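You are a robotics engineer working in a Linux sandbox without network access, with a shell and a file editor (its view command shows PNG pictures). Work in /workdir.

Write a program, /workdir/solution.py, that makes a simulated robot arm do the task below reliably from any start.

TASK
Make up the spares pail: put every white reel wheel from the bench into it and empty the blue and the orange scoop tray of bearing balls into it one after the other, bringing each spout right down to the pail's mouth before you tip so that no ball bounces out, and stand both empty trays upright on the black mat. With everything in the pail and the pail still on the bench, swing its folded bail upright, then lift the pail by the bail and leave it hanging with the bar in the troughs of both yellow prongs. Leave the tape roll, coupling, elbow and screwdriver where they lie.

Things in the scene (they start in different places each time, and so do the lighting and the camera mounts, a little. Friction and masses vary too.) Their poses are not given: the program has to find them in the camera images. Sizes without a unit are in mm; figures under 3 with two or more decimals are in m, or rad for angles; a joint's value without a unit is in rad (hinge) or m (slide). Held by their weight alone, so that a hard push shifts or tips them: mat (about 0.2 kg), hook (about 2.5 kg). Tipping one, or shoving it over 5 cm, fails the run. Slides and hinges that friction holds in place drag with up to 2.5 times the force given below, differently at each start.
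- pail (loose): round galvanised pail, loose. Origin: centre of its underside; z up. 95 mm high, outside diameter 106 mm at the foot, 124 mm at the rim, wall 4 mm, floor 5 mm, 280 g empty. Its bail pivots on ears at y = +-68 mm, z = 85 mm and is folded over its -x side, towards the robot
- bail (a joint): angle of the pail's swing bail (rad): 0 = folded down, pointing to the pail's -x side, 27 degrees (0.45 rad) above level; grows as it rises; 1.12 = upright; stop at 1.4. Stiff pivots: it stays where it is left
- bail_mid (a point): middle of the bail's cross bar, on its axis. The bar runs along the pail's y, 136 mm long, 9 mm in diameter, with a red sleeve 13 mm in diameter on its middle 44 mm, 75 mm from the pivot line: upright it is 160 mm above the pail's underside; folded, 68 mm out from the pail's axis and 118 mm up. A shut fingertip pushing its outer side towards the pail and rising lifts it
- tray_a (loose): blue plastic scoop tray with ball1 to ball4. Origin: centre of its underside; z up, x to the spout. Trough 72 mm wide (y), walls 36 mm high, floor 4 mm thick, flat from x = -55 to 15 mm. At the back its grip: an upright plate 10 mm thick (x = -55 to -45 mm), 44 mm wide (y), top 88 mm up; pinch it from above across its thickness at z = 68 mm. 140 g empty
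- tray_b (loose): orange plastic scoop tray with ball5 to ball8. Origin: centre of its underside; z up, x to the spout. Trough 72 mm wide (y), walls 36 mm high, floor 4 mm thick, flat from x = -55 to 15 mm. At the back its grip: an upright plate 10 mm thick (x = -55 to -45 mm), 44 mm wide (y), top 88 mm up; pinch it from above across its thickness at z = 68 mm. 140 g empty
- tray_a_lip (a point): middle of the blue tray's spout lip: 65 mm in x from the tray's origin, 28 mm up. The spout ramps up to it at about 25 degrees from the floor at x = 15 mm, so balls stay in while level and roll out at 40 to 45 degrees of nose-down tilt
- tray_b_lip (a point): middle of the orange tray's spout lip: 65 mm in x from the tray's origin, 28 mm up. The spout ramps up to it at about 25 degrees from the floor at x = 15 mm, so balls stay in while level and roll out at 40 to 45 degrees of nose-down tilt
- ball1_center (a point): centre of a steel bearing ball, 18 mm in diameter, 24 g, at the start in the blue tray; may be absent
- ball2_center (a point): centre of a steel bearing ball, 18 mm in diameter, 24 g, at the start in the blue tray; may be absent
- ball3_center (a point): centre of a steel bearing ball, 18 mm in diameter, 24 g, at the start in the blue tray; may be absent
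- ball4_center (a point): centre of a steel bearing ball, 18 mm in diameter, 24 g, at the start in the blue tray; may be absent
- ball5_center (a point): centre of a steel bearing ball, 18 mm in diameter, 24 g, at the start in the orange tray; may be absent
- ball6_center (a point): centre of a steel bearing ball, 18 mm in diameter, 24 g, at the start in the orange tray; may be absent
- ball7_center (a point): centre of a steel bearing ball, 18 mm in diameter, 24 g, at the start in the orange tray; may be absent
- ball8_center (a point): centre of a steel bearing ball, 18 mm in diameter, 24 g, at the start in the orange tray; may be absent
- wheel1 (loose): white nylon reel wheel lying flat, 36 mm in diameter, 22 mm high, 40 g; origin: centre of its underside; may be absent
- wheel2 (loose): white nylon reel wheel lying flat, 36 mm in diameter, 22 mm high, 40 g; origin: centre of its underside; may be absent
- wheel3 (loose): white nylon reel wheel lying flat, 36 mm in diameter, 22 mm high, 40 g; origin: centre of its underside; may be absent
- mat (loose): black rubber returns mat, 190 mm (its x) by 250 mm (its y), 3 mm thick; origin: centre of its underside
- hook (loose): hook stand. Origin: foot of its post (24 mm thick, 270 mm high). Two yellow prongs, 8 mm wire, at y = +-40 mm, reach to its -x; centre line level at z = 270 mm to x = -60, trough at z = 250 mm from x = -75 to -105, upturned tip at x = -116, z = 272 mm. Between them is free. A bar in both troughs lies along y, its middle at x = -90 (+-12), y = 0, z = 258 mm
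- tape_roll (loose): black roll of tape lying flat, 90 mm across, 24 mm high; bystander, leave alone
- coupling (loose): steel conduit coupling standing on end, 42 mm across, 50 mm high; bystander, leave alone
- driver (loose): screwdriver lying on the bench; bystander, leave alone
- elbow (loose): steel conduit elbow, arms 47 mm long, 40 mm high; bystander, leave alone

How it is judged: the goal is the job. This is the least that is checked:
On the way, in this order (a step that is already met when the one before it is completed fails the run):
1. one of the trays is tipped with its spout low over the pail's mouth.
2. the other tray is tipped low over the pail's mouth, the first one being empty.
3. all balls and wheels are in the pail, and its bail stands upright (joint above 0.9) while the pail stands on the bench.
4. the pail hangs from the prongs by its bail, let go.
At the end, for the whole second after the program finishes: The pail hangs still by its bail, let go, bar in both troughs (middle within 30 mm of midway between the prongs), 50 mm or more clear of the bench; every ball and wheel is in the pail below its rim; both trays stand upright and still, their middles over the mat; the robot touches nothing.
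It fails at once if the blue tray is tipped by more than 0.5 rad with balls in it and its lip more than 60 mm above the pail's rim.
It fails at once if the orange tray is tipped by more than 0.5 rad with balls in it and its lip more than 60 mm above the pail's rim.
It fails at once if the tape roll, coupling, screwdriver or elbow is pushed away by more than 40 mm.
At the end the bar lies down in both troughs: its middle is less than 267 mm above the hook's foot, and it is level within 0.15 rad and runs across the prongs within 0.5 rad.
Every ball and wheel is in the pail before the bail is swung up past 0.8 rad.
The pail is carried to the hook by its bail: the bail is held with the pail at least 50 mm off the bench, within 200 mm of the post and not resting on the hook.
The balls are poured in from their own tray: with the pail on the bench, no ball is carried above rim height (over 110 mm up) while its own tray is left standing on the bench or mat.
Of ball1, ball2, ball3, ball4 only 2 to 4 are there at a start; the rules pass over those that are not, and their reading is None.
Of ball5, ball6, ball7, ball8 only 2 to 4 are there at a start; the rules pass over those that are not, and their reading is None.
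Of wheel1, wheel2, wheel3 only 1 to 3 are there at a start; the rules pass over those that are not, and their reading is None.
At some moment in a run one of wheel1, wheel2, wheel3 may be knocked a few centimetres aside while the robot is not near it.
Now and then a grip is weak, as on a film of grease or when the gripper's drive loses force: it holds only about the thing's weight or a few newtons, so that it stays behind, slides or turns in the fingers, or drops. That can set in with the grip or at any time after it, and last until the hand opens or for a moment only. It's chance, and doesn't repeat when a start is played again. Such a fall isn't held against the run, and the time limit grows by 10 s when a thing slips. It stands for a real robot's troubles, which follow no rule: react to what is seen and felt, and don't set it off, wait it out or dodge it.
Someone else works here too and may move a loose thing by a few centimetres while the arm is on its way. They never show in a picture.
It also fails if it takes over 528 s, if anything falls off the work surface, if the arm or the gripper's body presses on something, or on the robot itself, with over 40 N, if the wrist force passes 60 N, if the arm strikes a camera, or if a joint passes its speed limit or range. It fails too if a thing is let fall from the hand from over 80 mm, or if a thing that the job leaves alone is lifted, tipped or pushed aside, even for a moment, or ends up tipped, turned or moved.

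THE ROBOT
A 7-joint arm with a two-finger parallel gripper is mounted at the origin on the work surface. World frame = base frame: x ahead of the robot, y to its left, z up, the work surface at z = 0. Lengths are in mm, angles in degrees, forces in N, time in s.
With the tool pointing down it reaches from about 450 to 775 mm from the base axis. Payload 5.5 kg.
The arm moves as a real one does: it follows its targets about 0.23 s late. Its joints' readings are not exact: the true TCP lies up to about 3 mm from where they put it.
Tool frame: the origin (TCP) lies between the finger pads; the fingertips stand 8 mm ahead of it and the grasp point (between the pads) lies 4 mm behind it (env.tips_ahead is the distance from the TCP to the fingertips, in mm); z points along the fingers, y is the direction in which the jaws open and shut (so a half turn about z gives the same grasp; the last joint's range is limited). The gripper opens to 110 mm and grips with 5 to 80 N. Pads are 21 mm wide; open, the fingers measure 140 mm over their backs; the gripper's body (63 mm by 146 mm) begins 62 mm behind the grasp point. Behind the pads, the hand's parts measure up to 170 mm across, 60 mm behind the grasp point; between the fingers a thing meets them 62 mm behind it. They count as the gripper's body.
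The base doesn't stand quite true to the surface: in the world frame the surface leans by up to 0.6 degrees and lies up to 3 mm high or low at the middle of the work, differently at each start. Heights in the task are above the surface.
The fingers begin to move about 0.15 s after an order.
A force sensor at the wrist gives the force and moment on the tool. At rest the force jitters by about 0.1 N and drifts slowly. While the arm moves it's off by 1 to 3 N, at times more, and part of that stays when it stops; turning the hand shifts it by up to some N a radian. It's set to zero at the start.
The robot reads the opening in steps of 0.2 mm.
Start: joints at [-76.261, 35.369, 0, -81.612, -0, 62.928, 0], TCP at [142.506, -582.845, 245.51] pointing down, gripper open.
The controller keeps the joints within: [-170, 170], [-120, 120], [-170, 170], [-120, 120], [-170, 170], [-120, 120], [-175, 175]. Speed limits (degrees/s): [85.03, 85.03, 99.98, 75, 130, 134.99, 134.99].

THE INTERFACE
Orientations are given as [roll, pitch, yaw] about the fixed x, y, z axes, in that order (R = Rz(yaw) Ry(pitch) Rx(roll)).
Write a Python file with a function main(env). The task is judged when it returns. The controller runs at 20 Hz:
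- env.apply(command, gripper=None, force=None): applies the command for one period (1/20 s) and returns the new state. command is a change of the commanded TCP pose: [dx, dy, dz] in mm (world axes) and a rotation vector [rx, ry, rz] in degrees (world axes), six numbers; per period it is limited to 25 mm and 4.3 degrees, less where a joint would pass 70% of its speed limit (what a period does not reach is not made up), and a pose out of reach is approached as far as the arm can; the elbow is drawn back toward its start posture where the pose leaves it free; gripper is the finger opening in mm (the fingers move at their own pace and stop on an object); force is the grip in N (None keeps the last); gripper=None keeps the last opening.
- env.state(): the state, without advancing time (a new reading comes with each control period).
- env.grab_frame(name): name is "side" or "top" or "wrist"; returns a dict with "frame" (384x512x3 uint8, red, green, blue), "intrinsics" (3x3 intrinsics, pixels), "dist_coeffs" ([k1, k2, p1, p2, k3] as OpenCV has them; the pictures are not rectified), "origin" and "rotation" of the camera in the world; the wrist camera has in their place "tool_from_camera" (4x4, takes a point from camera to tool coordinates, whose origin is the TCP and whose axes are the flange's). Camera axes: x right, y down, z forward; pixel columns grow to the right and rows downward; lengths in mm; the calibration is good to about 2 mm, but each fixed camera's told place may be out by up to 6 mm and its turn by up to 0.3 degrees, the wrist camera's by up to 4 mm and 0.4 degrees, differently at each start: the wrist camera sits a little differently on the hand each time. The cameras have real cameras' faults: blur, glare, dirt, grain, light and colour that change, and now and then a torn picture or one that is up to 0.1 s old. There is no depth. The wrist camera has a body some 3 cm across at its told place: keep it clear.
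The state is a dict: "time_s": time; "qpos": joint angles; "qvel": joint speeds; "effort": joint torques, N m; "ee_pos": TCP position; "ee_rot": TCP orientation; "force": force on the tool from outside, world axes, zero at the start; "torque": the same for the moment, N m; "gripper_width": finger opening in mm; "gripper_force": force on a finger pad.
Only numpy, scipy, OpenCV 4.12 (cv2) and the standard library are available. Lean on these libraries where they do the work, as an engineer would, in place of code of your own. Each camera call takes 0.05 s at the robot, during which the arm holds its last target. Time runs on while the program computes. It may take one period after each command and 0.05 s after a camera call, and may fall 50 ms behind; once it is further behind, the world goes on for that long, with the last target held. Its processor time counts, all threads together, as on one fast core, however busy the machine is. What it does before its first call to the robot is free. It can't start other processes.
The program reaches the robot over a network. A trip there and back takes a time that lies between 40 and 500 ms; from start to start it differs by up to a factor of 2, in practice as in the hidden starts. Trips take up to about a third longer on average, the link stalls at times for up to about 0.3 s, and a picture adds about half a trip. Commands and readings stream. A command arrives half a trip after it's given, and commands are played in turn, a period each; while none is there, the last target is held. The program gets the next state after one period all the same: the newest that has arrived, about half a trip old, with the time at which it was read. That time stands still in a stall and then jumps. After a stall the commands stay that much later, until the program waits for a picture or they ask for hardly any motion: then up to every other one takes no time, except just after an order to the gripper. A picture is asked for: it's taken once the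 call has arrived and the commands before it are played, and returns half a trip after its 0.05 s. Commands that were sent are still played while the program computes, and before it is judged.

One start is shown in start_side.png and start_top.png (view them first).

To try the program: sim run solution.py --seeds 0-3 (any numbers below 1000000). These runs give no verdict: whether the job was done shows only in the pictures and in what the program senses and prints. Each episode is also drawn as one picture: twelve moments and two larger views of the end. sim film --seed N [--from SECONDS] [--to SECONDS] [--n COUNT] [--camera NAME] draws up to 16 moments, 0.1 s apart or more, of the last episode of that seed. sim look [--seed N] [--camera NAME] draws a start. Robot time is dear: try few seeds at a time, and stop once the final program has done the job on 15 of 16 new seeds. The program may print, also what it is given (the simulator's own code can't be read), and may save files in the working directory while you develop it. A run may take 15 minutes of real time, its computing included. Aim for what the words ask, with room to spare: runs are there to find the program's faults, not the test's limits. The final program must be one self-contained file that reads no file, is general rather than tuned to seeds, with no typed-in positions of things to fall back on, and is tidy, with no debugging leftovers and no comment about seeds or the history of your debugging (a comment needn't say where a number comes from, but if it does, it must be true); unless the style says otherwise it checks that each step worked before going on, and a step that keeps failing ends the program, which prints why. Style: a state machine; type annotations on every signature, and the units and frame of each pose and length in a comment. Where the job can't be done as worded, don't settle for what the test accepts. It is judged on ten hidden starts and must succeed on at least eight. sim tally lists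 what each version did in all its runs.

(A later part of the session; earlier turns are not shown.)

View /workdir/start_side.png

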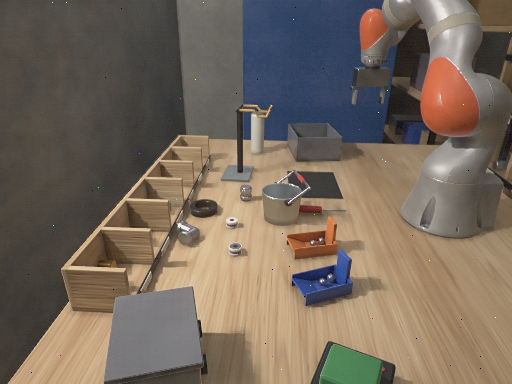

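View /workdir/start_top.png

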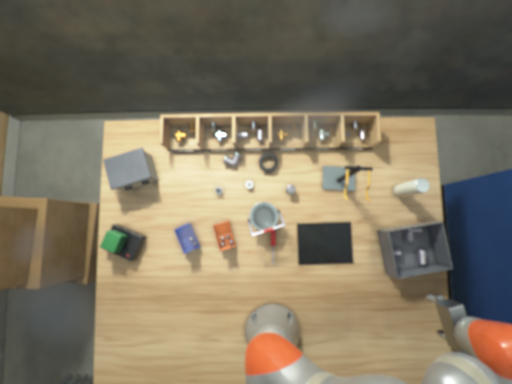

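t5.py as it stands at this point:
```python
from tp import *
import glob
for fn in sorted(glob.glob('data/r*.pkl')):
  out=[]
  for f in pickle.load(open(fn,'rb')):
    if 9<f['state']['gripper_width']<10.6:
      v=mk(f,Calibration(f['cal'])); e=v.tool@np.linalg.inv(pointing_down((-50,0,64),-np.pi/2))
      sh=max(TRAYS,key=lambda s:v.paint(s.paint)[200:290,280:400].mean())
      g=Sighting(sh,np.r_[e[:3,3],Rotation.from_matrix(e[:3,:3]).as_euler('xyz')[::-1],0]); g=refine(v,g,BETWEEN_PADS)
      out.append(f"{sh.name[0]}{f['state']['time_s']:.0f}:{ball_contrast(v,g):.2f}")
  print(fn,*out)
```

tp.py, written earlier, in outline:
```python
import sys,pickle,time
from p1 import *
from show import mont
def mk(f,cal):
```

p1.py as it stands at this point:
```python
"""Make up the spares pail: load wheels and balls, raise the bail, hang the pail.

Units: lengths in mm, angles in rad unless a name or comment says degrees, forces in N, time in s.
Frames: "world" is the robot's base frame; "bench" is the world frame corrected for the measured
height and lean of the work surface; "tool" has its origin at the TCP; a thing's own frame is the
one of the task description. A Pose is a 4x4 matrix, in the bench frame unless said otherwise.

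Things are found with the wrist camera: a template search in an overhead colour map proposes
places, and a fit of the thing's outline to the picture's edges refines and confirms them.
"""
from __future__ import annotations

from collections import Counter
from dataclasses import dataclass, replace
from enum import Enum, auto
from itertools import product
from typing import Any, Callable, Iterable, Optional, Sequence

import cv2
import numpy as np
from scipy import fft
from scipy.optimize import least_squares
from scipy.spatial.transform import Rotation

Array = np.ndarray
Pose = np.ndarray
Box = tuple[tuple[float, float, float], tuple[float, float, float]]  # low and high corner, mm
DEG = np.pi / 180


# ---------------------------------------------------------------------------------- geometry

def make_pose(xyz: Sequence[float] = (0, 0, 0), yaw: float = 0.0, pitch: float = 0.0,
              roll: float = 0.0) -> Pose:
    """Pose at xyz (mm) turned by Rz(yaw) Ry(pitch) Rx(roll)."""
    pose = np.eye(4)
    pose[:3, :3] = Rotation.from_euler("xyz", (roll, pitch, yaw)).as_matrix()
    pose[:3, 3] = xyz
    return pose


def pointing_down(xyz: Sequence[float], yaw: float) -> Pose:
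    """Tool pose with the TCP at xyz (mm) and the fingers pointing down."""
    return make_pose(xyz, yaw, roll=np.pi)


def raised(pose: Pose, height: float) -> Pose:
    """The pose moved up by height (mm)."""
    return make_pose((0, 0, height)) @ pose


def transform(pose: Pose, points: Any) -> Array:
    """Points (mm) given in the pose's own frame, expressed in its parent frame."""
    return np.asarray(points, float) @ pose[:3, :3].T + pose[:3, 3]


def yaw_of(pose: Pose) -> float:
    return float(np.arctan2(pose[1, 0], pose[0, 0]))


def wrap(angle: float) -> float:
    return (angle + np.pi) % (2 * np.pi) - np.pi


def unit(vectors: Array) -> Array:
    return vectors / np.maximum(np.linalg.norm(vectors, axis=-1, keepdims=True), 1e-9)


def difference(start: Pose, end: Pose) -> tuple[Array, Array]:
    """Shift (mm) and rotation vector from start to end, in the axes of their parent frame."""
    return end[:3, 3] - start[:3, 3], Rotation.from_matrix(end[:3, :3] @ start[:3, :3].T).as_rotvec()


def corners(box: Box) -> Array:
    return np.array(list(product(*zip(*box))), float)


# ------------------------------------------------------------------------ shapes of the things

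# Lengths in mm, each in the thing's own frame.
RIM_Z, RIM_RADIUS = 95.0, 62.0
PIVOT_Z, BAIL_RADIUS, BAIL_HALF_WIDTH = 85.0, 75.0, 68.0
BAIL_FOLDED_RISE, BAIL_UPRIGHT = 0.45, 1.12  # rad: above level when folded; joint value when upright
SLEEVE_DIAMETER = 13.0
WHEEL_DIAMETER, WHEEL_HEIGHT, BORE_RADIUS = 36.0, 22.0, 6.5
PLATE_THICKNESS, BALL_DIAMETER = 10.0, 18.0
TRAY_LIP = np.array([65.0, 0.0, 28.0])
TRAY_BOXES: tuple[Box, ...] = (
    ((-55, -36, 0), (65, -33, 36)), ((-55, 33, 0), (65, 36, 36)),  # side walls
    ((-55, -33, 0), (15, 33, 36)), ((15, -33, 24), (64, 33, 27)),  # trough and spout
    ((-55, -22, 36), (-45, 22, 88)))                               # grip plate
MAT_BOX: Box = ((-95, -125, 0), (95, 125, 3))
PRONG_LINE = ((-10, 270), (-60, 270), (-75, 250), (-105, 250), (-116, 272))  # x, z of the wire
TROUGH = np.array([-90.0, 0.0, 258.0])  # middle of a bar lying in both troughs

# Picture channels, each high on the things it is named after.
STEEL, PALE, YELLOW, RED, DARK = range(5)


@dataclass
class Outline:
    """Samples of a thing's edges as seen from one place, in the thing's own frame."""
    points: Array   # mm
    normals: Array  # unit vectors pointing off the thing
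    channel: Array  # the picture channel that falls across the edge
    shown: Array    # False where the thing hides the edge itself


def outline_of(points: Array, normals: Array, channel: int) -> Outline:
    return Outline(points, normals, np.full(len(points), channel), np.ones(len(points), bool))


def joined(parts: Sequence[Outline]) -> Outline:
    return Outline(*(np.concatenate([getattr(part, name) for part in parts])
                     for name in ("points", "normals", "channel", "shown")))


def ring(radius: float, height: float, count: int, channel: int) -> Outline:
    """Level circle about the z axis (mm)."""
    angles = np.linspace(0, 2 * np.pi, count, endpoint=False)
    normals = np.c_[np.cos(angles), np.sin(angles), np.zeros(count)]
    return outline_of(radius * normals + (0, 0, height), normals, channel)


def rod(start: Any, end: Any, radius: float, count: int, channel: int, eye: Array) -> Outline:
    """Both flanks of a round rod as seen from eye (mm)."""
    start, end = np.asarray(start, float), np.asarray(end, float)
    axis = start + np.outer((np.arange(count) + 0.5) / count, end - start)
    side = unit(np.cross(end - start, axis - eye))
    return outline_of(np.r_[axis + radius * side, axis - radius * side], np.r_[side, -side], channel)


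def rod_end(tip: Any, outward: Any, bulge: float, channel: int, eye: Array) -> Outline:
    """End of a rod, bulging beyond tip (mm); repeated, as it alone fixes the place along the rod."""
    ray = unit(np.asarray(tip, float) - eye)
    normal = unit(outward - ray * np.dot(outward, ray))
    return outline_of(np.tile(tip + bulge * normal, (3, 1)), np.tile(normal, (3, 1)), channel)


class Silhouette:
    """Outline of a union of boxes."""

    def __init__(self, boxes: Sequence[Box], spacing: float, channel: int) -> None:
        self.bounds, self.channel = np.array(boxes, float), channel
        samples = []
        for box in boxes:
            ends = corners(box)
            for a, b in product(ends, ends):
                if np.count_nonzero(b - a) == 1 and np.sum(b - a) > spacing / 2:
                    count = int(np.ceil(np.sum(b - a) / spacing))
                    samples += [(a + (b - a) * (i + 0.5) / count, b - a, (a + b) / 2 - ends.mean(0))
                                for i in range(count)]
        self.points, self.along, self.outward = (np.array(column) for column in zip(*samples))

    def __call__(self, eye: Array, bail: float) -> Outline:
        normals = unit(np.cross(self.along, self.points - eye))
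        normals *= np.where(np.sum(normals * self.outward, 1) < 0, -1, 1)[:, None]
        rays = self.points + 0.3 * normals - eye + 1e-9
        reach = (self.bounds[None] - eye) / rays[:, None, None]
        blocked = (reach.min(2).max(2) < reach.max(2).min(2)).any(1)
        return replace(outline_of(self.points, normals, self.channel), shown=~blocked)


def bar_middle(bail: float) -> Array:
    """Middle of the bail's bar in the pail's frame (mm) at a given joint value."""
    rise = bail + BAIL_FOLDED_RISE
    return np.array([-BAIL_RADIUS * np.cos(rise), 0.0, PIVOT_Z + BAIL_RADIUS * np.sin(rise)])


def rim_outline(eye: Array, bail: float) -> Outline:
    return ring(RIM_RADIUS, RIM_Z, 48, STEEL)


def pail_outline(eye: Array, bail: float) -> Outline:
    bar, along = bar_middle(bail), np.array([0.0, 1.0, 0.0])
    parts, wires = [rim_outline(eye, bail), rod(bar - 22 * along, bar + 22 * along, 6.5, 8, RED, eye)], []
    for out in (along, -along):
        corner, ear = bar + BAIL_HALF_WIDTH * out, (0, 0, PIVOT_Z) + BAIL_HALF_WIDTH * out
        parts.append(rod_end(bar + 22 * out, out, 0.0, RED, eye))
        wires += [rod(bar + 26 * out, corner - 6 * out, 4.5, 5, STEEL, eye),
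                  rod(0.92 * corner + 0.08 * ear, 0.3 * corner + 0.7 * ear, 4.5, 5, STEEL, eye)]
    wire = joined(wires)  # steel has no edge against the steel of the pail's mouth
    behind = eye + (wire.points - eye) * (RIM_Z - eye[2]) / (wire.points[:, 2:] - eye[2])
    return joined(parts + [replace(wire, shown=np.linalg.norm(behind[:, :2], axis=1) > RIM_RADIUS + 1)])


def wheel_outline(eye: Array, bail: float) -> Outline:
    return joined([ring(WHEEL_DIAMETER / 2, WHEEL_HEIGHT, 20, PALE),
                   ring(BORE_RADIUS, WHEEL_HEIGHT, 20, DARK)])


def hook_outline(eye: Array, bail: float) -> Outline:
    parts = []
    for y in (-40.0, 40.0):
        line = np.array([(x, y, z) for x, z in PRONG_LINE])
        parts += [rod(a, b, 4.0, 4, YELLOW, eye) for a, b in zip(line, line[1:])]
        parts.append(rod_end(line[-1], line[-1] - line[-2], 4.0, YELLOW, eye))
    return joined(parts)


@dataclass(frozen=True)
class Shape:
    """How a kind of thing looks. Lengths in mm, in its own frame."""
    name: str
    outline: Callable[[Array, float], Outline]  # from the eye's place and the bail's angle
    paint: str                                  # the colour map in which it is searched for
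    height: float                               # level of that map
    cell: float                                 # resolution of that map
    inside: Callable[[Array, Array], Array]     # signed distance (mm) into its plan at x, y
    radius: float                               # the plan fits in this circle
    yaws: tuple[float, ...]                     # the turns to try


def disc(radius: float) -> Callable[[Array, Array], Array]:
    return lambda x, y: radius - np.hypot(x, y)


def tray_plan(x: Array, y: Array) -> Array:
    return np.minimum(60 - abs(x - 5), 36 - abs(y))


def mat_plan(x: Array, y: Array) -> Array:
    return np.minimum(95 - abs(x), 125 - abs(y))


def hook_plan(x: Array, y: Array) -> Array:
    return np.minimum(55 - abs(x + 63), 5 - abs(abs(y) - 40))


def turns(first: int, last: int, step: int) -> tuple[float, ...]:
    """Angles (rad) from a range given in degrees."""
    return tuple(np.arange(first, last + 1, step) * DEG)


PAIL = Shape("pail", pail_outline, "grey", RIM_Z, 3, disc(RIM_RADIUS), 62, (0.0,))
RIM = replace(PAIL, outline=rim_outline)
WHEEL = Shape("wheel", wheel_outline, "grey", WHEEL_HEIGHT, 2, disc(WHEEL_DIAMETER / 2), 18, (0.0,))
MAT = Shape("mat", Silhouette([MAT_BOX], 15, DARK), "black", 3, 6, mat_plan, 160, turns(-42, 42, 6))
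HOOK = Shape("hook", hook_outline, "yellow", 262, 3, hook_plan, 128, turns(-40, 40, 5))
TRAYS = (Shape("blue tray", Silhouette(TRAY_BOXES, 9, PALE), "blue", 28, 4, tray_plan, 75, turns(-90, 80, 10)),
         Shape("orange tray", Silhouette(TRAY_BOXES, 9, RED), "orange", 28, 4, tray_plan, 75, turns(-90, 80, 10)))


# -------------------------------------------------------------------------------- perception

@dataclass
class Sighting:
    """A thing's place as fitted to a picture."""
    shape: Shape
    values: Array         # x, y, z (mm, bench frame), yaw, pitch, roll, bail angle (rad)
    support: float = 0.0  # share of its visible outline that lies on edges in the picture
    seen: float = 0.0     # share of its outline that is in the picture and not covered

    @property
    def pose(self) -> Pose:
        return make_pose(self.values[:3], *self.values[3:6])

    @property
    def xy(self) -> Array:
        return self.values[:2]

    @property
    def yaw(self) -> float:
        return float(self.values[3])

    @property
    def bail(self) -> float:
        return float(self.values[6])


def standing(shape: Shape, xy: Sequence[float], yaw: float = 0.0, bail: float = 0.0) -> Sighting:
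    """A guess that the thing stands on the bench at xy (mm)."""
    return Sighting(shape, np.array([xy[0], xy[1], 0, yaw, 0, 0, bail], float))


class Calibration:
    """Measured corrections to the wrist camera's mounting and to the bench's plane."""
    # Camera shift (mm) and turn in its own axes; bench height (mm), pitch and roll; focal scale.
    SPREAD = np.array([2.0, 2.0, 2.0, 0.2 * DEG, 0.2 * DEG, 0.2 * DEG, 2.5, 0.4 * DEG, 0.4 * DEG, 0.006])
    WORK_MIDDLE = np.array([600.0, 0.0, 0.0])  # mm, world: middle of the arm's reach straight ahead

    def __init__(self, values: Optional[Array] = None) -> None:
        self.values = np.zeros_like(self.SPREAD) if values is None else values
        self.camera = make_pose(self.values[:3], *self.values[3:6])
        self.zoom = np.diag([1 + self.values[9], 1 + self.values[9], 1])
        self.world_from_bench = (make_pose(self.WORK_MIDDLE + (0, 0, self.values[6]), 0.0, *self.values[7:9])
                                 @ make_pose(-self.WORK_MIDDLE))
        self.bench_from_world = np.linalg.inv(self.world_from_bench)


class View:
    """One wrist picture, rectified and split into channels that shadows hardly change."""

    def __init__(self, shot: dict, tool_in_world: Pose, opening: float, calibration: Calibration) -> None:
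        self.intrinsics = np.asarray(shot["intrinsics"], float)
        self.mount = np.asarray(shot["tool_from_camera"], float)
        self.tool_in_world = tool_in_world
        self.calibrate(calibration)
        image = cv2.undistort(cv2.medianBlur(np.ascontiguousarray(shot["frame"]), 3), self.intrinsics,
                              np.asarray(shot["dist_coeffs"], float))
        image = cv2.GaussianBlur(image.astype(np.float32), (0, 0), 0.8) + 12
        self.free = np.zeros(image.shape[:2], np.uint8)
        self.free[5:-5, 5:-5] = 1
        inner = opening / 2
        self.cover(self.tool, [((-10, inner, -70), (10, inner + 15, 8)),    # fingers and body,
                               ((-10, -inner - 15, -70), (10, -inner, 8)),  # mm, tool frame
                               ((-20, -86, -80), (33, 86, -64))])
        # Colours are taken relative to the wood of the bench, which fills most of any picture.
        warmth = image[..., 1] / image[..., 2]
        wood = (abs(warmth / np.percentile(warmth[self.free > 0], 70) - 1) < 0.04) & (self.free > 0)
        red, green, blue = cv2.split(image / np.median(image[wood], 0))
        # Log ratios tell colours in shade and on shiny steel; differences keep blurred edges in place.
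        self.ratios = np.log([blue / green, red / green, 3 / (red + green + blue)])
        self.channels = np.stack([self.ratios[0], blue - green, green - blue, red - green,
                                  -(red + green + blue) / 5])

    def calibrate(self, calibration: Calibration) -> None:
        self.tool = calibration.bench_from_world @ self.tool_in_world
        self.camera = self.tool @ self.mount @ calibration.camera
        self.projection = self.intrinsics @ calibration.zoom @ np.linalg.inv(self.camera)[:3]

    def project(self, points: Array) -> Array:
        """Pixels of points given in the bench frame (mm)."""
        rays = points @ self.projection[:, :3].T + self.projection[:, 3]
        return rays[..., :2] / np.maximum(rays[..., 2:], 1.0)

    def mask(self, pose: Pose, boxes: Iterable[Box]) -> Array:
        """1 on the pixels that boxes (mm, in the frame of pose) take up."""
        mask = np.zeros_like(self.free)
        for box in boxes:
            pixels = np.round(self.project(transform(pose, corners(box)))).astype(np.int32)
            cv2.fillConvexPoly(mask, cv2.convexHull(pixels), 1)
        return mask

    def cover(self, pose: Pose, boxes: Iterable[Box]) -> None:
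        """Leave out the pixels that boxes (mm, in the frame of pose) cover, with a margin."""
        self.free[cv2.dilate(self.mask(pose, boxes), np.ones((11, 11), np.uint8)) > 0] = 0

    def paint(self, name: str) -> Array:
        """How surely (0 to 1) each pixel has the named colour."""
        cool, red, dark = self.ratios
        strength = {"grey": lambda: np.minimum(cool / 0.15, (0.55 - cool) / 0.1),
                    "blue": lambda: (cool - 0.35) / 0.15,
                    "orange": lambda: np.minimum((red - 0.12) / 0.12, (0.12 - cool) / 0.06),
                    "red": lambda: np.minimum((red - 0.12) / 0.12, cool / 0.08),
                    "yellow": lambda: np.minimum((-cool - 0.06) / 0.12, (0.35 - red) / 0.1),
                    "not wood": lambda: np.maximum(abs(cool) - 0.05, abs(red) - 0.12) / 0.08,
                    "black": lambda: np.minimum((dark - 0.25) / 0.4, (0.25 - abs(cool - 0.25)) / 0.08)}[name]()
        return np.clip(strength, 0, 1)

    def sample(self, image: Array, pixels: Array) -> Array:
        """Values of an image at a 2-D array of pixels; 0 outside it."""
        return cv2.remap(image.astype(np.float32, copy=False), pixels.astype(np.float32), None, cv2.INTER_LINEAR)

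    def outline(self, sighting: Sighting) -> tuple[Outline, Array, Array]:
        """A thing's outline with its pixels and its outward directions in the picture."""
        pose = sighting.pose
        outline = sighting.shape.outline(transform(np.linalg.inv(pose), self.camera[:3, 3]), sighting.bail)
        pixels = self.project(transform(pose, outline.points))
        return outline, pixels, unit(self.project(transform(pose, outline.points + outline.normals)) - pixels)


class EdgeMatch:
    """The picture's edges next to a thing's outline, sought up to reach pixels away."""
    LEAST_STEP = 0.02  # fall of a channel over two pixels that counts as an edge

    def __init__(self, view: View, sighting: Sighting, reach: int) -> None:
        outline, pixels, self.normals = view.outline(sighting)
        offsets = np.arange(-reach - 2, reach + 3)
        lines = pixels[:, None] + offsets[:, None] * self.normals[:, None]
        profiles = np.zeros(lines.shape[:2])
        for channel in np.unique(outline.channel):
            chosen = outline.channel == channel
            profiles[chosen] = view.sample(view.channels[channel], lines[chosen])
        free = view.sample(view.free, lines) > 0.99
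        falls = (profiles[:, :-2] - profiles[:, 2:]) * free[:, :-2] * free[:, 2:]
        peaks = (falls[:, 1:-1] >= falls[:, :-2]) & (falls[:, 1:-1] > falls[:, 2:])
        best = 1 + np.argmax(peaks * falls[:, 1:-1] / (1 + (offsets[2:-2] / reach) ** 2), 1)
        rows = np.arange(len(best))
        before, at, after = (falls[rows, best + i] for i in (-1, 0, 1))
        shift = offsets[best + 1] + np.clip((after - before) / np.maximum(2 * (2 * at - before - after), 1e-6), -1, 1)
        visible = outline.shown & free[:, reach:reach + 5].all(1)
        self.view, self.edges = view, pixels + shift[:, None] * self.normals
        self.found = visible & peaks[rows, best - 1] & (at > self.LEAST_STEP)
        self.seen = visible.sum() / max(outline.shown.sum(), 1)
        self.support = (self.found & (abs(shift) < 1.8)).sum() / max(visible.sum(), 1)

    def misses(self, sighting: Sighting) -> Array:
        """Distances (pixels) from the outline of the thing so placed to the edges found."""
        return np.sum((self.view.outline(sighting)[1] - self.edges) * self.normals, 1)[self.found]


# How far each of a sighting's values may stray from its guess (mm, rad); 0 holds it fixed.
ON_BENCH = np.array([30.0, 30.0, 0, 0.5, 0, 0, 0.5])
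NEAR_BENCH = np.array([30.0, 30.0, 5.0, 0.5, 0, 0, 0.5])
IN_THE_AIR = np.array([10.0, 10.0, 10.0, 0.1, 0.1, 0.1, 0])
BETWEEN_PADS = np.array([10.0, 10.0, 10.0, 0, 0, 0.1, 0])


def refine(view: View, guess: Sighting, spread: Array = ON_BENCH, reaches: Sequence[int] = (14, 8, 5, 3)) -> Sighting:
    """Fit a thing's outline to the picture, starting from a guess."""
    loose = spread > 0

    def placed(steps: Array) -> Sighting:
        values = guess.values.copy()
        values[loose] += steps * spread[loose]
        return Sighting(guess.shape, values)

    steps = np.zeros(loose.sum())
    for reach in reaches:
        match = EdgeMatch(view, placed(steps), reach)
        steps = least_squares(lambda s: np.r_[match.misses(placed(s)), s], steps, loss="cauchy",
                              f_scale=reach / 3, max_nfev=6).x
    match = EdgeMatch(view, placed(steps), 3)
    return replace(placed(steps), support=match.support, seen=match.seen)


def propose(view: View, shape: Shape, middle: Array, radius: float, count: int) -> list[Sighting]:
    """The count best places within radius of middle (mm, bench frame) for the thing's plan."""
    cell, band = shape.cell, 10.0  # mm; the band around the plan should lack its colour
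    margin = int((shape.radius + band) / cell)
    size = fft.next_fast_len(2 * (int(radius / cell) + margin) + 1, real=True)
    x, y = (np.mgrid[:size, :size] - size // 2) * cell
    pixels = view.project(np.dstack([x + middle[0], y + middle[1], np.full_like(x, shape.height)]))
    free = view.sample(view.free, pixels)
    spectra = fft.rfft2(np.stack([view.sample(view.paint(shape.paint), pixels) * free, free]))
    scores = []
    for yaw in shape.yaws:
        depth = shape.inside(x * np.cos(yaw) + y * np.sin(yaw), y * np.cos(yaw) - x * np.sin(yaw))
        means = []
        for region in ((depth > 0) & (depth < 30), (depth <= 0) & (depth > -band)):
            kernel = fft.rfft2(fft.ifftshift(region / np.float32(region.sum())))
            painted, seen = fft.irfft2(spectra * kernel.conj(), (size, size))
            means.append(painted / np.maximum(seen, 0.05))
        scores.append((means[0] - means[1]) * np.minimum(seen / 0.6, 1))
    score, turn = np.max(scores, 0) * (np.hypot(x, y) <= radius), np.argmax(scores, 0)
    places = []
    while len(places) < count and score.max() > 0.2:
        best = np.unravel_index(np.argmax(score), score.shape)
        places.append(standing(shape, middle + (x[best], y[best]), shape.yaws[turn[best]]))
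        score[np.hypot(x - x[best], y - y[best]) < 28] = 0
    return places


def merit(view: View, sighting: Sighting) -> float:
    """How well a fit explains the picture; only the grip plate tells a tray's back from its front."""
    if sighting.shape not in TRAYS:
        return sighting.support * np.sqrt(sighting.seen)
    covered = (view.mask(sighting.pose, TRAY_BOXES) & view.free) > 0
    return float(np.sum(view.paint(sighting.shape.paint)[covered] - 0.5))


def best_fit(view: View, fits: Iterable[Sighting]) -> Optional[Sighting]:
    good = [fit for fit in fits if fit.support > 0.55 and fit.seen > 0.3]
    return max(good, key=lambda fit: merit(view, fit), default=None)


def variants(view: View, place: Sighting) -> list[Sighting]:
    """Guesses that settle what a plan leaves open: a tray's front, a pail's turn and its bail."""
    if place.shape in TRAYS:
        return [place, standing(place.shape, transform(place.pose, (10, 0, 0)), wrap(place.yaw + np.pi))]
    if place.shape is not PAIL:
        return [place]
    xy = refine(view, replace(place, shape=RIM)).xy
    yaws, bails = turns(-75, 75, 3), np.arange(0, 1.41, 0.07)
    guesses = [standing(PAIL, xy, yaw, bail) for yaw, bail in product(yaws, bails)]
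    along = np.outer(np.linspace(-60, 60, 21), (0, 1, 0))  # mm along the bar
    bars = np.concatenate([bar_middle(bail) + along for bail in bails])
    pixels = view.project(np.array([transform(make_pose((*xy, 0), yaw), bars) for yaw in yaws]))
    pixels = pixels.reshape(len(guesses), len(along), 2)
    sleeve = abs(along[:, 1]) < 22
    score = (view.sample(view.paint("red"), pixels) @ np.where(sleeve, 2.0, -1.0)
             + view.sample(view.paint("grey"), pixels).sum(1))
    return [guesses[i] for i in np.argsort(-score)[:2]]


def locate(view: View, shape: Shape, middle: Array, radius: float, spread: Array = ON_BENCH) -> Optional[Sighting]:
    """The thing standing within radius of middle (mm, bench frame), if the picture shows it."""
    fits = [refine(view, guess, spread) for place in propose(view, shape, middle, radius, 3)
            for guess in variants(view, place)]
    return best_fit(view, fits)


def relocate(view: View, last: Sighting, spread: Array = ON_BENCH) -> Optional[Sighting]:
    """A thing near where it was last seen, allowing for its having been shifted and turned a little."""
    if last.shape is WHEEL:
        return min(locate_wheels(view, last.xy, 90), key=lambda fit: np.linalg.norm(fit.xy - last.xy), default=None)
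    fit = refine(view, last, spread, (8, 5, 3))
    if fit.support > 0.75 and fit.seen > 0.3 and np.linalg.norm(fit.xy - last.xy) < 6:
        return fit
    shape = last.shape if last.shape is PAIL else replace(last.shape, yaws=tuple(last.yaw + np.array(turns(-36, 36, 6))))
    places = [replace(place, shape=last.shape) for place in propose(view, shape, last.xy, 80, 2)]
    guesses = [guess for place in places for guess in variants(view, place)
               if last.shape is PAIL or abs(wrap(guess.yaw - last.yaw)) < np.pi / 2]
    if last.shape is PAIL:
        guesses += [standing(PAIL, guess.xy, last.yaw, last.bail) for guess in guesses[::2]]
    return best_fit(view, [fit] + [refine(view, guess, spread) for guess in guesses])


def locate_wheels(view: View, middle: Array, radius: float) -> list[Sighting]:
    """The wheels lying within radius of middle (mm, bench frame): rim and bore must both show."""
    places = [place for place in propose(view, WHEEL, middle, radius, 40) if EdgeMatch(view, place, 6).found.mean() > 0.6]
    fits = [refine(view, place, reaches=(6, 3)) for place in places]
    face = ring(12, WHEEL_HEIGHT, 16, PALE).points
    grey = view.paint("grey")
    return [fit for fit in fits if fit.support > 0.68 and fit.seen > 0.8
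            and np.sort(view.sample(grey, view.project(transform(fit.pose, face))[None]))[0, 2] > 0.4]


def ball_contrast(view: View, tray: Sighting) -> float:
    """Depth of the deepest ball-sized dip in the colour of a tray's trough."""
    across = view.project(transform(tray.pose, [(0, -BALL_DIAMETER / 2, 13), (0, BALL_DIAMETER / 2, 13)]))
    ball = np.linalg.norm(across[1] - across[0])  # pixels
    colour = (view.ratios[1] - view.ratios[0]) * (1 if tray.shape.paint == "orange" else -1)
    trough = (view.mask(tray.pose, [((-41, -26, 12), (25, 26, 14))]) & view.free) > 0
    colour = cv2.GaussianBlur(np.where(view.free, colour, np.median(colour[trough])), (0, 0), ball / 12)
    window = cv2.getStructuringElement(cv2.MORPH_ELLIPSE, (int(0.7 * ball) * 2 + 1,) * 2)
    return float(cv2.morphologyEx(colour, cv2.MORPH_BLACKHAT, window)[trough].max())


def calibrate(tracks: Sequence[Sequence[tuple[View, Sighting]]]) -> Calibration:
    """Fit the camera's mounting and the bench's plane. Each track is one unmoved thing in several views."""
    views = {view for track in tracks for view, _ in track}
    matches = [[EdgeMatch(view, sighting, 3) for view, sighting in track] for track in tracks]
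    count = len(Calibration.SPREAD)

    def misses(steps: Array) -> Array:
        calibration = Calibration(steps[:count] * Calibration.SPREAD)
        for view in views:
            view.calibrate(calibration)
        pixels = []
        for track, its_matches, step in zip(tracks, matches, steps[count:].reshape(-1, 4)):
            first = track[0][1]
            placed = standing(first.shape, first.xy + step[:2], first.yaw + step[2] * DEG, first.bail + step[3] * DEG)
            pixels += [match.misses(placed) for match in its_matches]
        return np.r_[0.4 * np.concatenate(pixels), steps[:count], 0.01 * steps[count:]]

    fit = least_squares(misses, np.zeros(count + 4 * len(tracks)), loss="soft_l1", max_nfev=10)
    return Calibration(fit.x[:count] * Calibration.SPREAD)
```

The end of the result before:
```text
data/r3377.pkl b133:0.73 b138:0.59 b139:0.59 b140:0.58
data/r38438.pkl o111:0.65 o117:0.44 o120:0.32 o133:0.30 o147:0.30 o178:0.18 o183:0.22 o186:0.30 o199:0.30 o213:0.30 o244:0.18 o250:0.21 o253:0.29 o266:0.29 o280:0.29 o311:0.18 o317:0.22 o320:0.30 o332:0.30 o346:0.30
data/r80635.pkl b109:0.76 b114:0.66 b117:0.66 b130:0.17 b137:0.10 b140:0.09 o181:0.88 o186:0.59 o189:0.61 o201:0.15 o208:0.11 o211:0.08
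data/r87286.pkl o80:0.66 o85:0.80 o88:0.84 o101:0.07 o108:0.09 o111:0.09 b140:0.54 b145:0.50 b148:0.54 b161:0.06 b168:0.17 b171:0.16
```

```bash
cd /workdir; python3 - <<'E'
s=open('p1.py').read()
s=s.replace('''    window = cv2.getStructuringElement(cv2.MORPH_ELLIPSE, (int(0.7 * ball) * 2 + 1,) * 2)
    return float(cv2.morphologyEx(colour, cv2.MORPH_BLACKHAT, window)[trough].max())
''','''    size = int(0.8 * ball) * 2 + 1  # a ball is a dip along every line; a wall's shadow is not
    lines = (np.ones((1, size)), np.ones((size, 1)), np.eye(size), np.eye(size)[::-1])
    dips = [cv2.morphologyEx(colour, cv2.MORPH_BLACKHAT, line.astype(np.uint8)) for line in lines]
    return float(np.min(dips, 0)[trough].max())
''')
open('p1.py','w').write(s)
E
python3 t5.py
```

```text
data/r3377.pkl b133:0.71 b138:0.55 b139:0.55 b140:0.55
data/r38438.pkl o111:0.54 o117:0.28 o120:0.15 o133:0.21 o147:0.21 o178:0.08 o183:0.09 o186:0.21 o199:0.21 o213:0.21 o244:0.08 o250:0.09 o253:0.20 o266:0.20 o280:0.20 o311:0.08 o317:0.10 o320:0.21 o332:0.21 o346:0.21
data/r80635.pkl b109:0.69 b114:0.55 b117:0.57 b130:0.08 b137:0.07 b140:0.07 o181:0.81 o186:0.33 o189:0.23 o201:0.08 o208:0.05 o211:0.06
data/r87286.pkl o80:0.56 o85:0.53 o88:0.81 o101:0.02 o108:0.08 o111:0.08 b140:0.45 b145:0.29 b148:0.27 b161:0.02 b168:0.06 b171:0.08
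```

```bash
cd /workdir; cat > t6.py <<'E'
from tp import *
d=pickle.load(open('data/r38438.pkl','rb')); ims=[]
for f in [f for f in d if 119<f['state']['time_s']<134]:
    v=mk(f,Calibration(f['cal'])); e=v.tool@np.linalg.inv(pointing_down((-50,0,64),-np.pi/2))
    c=v.ratios[1]-v.ratios[0]; tr=v.mask(e,[((-41, -26, 12), (25, 26, 14))])&v.free
    g=cv2.cvtColor(np.clip(c*250+60,0,255).astype(np.uint8),cv2.COLOR_GRAY2BGR); g[cv2.Canny(tr*255,9,9)>0]=(0,0,255)
    ims+=[cv2.resize(a[150:330,190:470],None,fx=3,fy=3) for a in (f['frame'][...,::-1],g)]
    print(f['frame'][200,270],f['frame'][250,350])
cv2.imwrite('m.png',mont(ims,2))
E
python3 t6.py
```

View /workdir/m.png

```text
[47 35 33] [143  82  52]
[76 48 39] [142  82  51]
```

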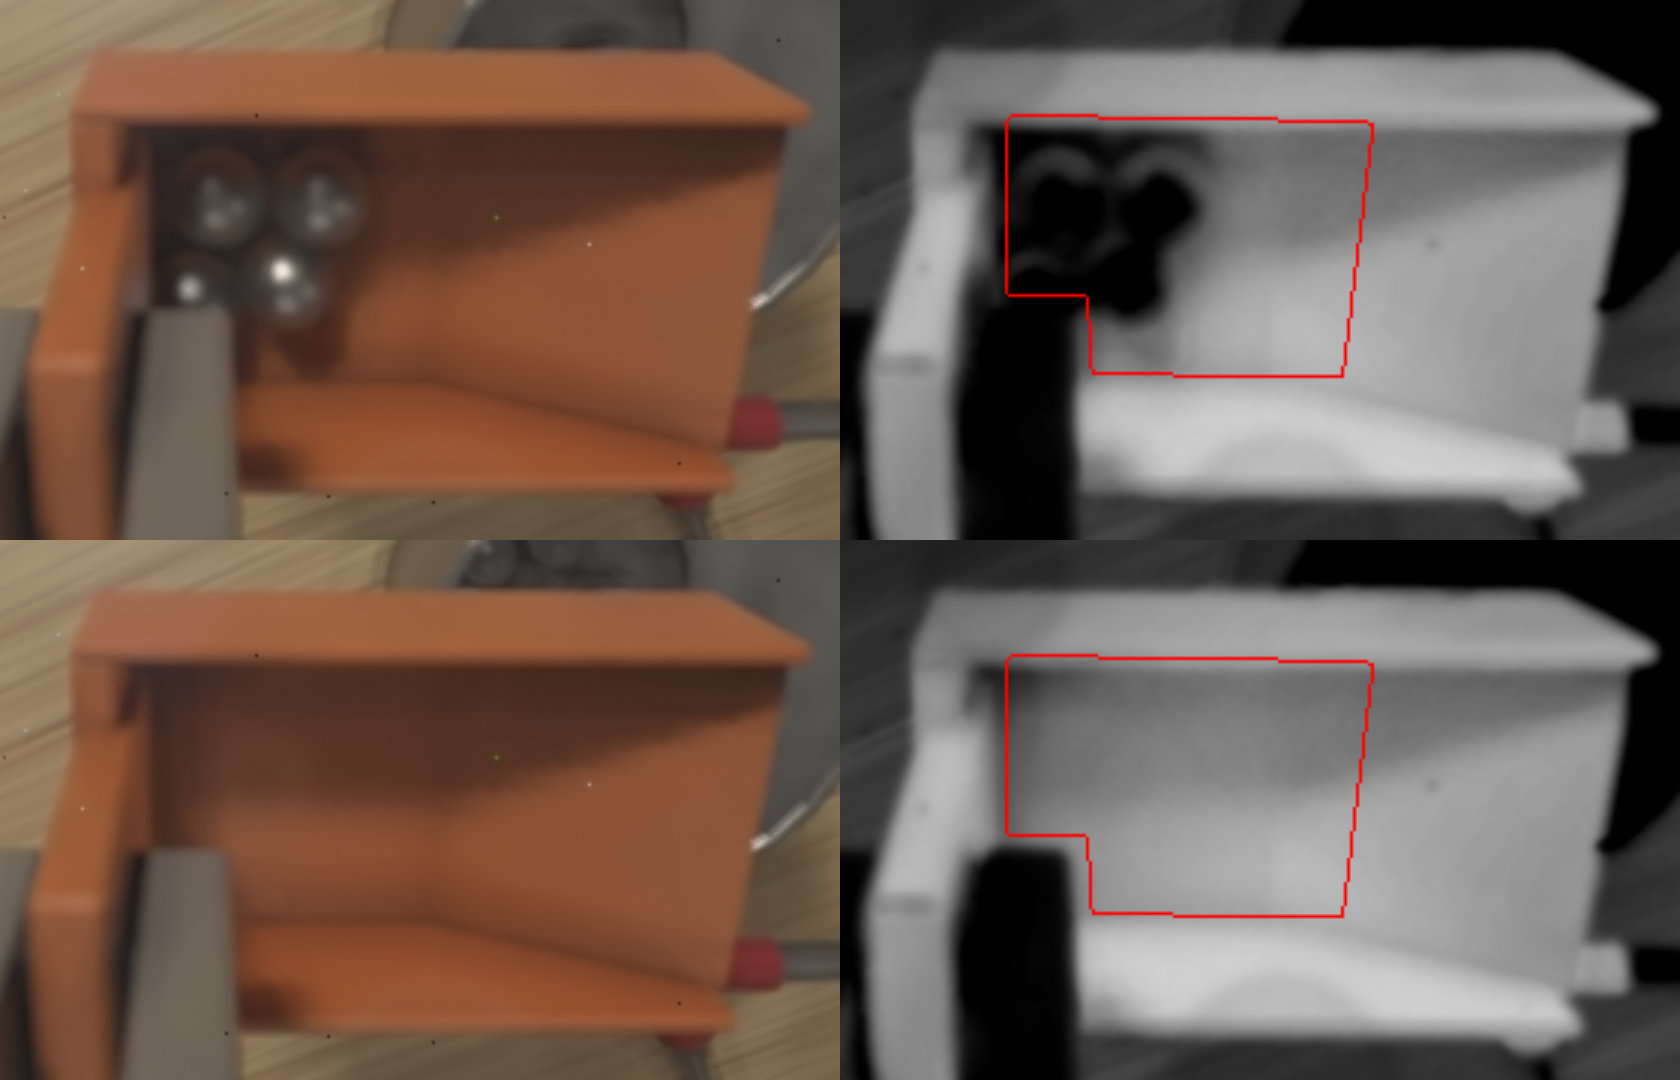

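```bash
cd /workdir; python3 - <<'E'
s=open('p1.py').read()
a=s.index("def ball_contrast"); b=s.index("def calibrate(tracks")
s=s[:a]+'''def ball_contrast(view: View, tray: Sighting) -> float:
    """How far the brightest white spot in a tray's trough stands out, as a steel ball's highlight does."""
    across = view.project(transform(tray.pose, [(0, -BALL_DIAMETER / 2, 13), (0, BALL_DIAMETER / 2, 13)]))
    size = int(np.linalg.norm(across[1] - across[0]) / 2) * 2 + 1  # pixels
    trough = (view.mask(tray.pose, [((-41, -26, 12), (25, 26, 20))]) & view.free) > 0
    lines = (np.ones((1, size)), np.ones((size, 1)), np.eye(size), np.eye(size)[::-1])
    peaks = [cv2.morphologyEx(view.whiteness, cv2.MORPH_TOPHAT, line.astype(np.uint8)) for line in lines]
    return float(np.min(peaks, 0)[trough].max(initial=0))


'''+s[b:]
s=s.replace("        self.channels = np.stack(","        self.whiteness = np.log(image.min(2))\n        self.channels = np.stack(")
open('p1.py','w').write(s)
E
python3 t5.py
```

```text
data/r3377.pkl b133:1.08 b138:1.11 b139:1.11 b140:1.10
data/r38438.pkl o111:1.30 o117:1.39 o120:1.33 o133:0.04 o147:0.05 o178:0.06 o183:0.02 o186:0.05 o199:0.05 o213:0.05 o244:0.09 o250:0.02 o253:0.05 o266:0.05 o280:0.05 o311:0.08 o317:0.02 o320:0.05 o332:0.05 o346:0.05
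data/r80635.pkl b109:1.44 b114:1.24 b117:1.64 b130:0.03 b137:0.05 b140:0.07 o181:1.38 o186:0.36 o189:0.38 o201:0.02 o208:0.09 o211:0.09
data/r87286.pkl o80:1.41 o85:1.27 o88:1.21 o101:0.03 o108:0.02 o111:0.03 b140:1.44 b145:1.39 b148:1.23 b161:0.05 b168:0.04 b171:0.05
```

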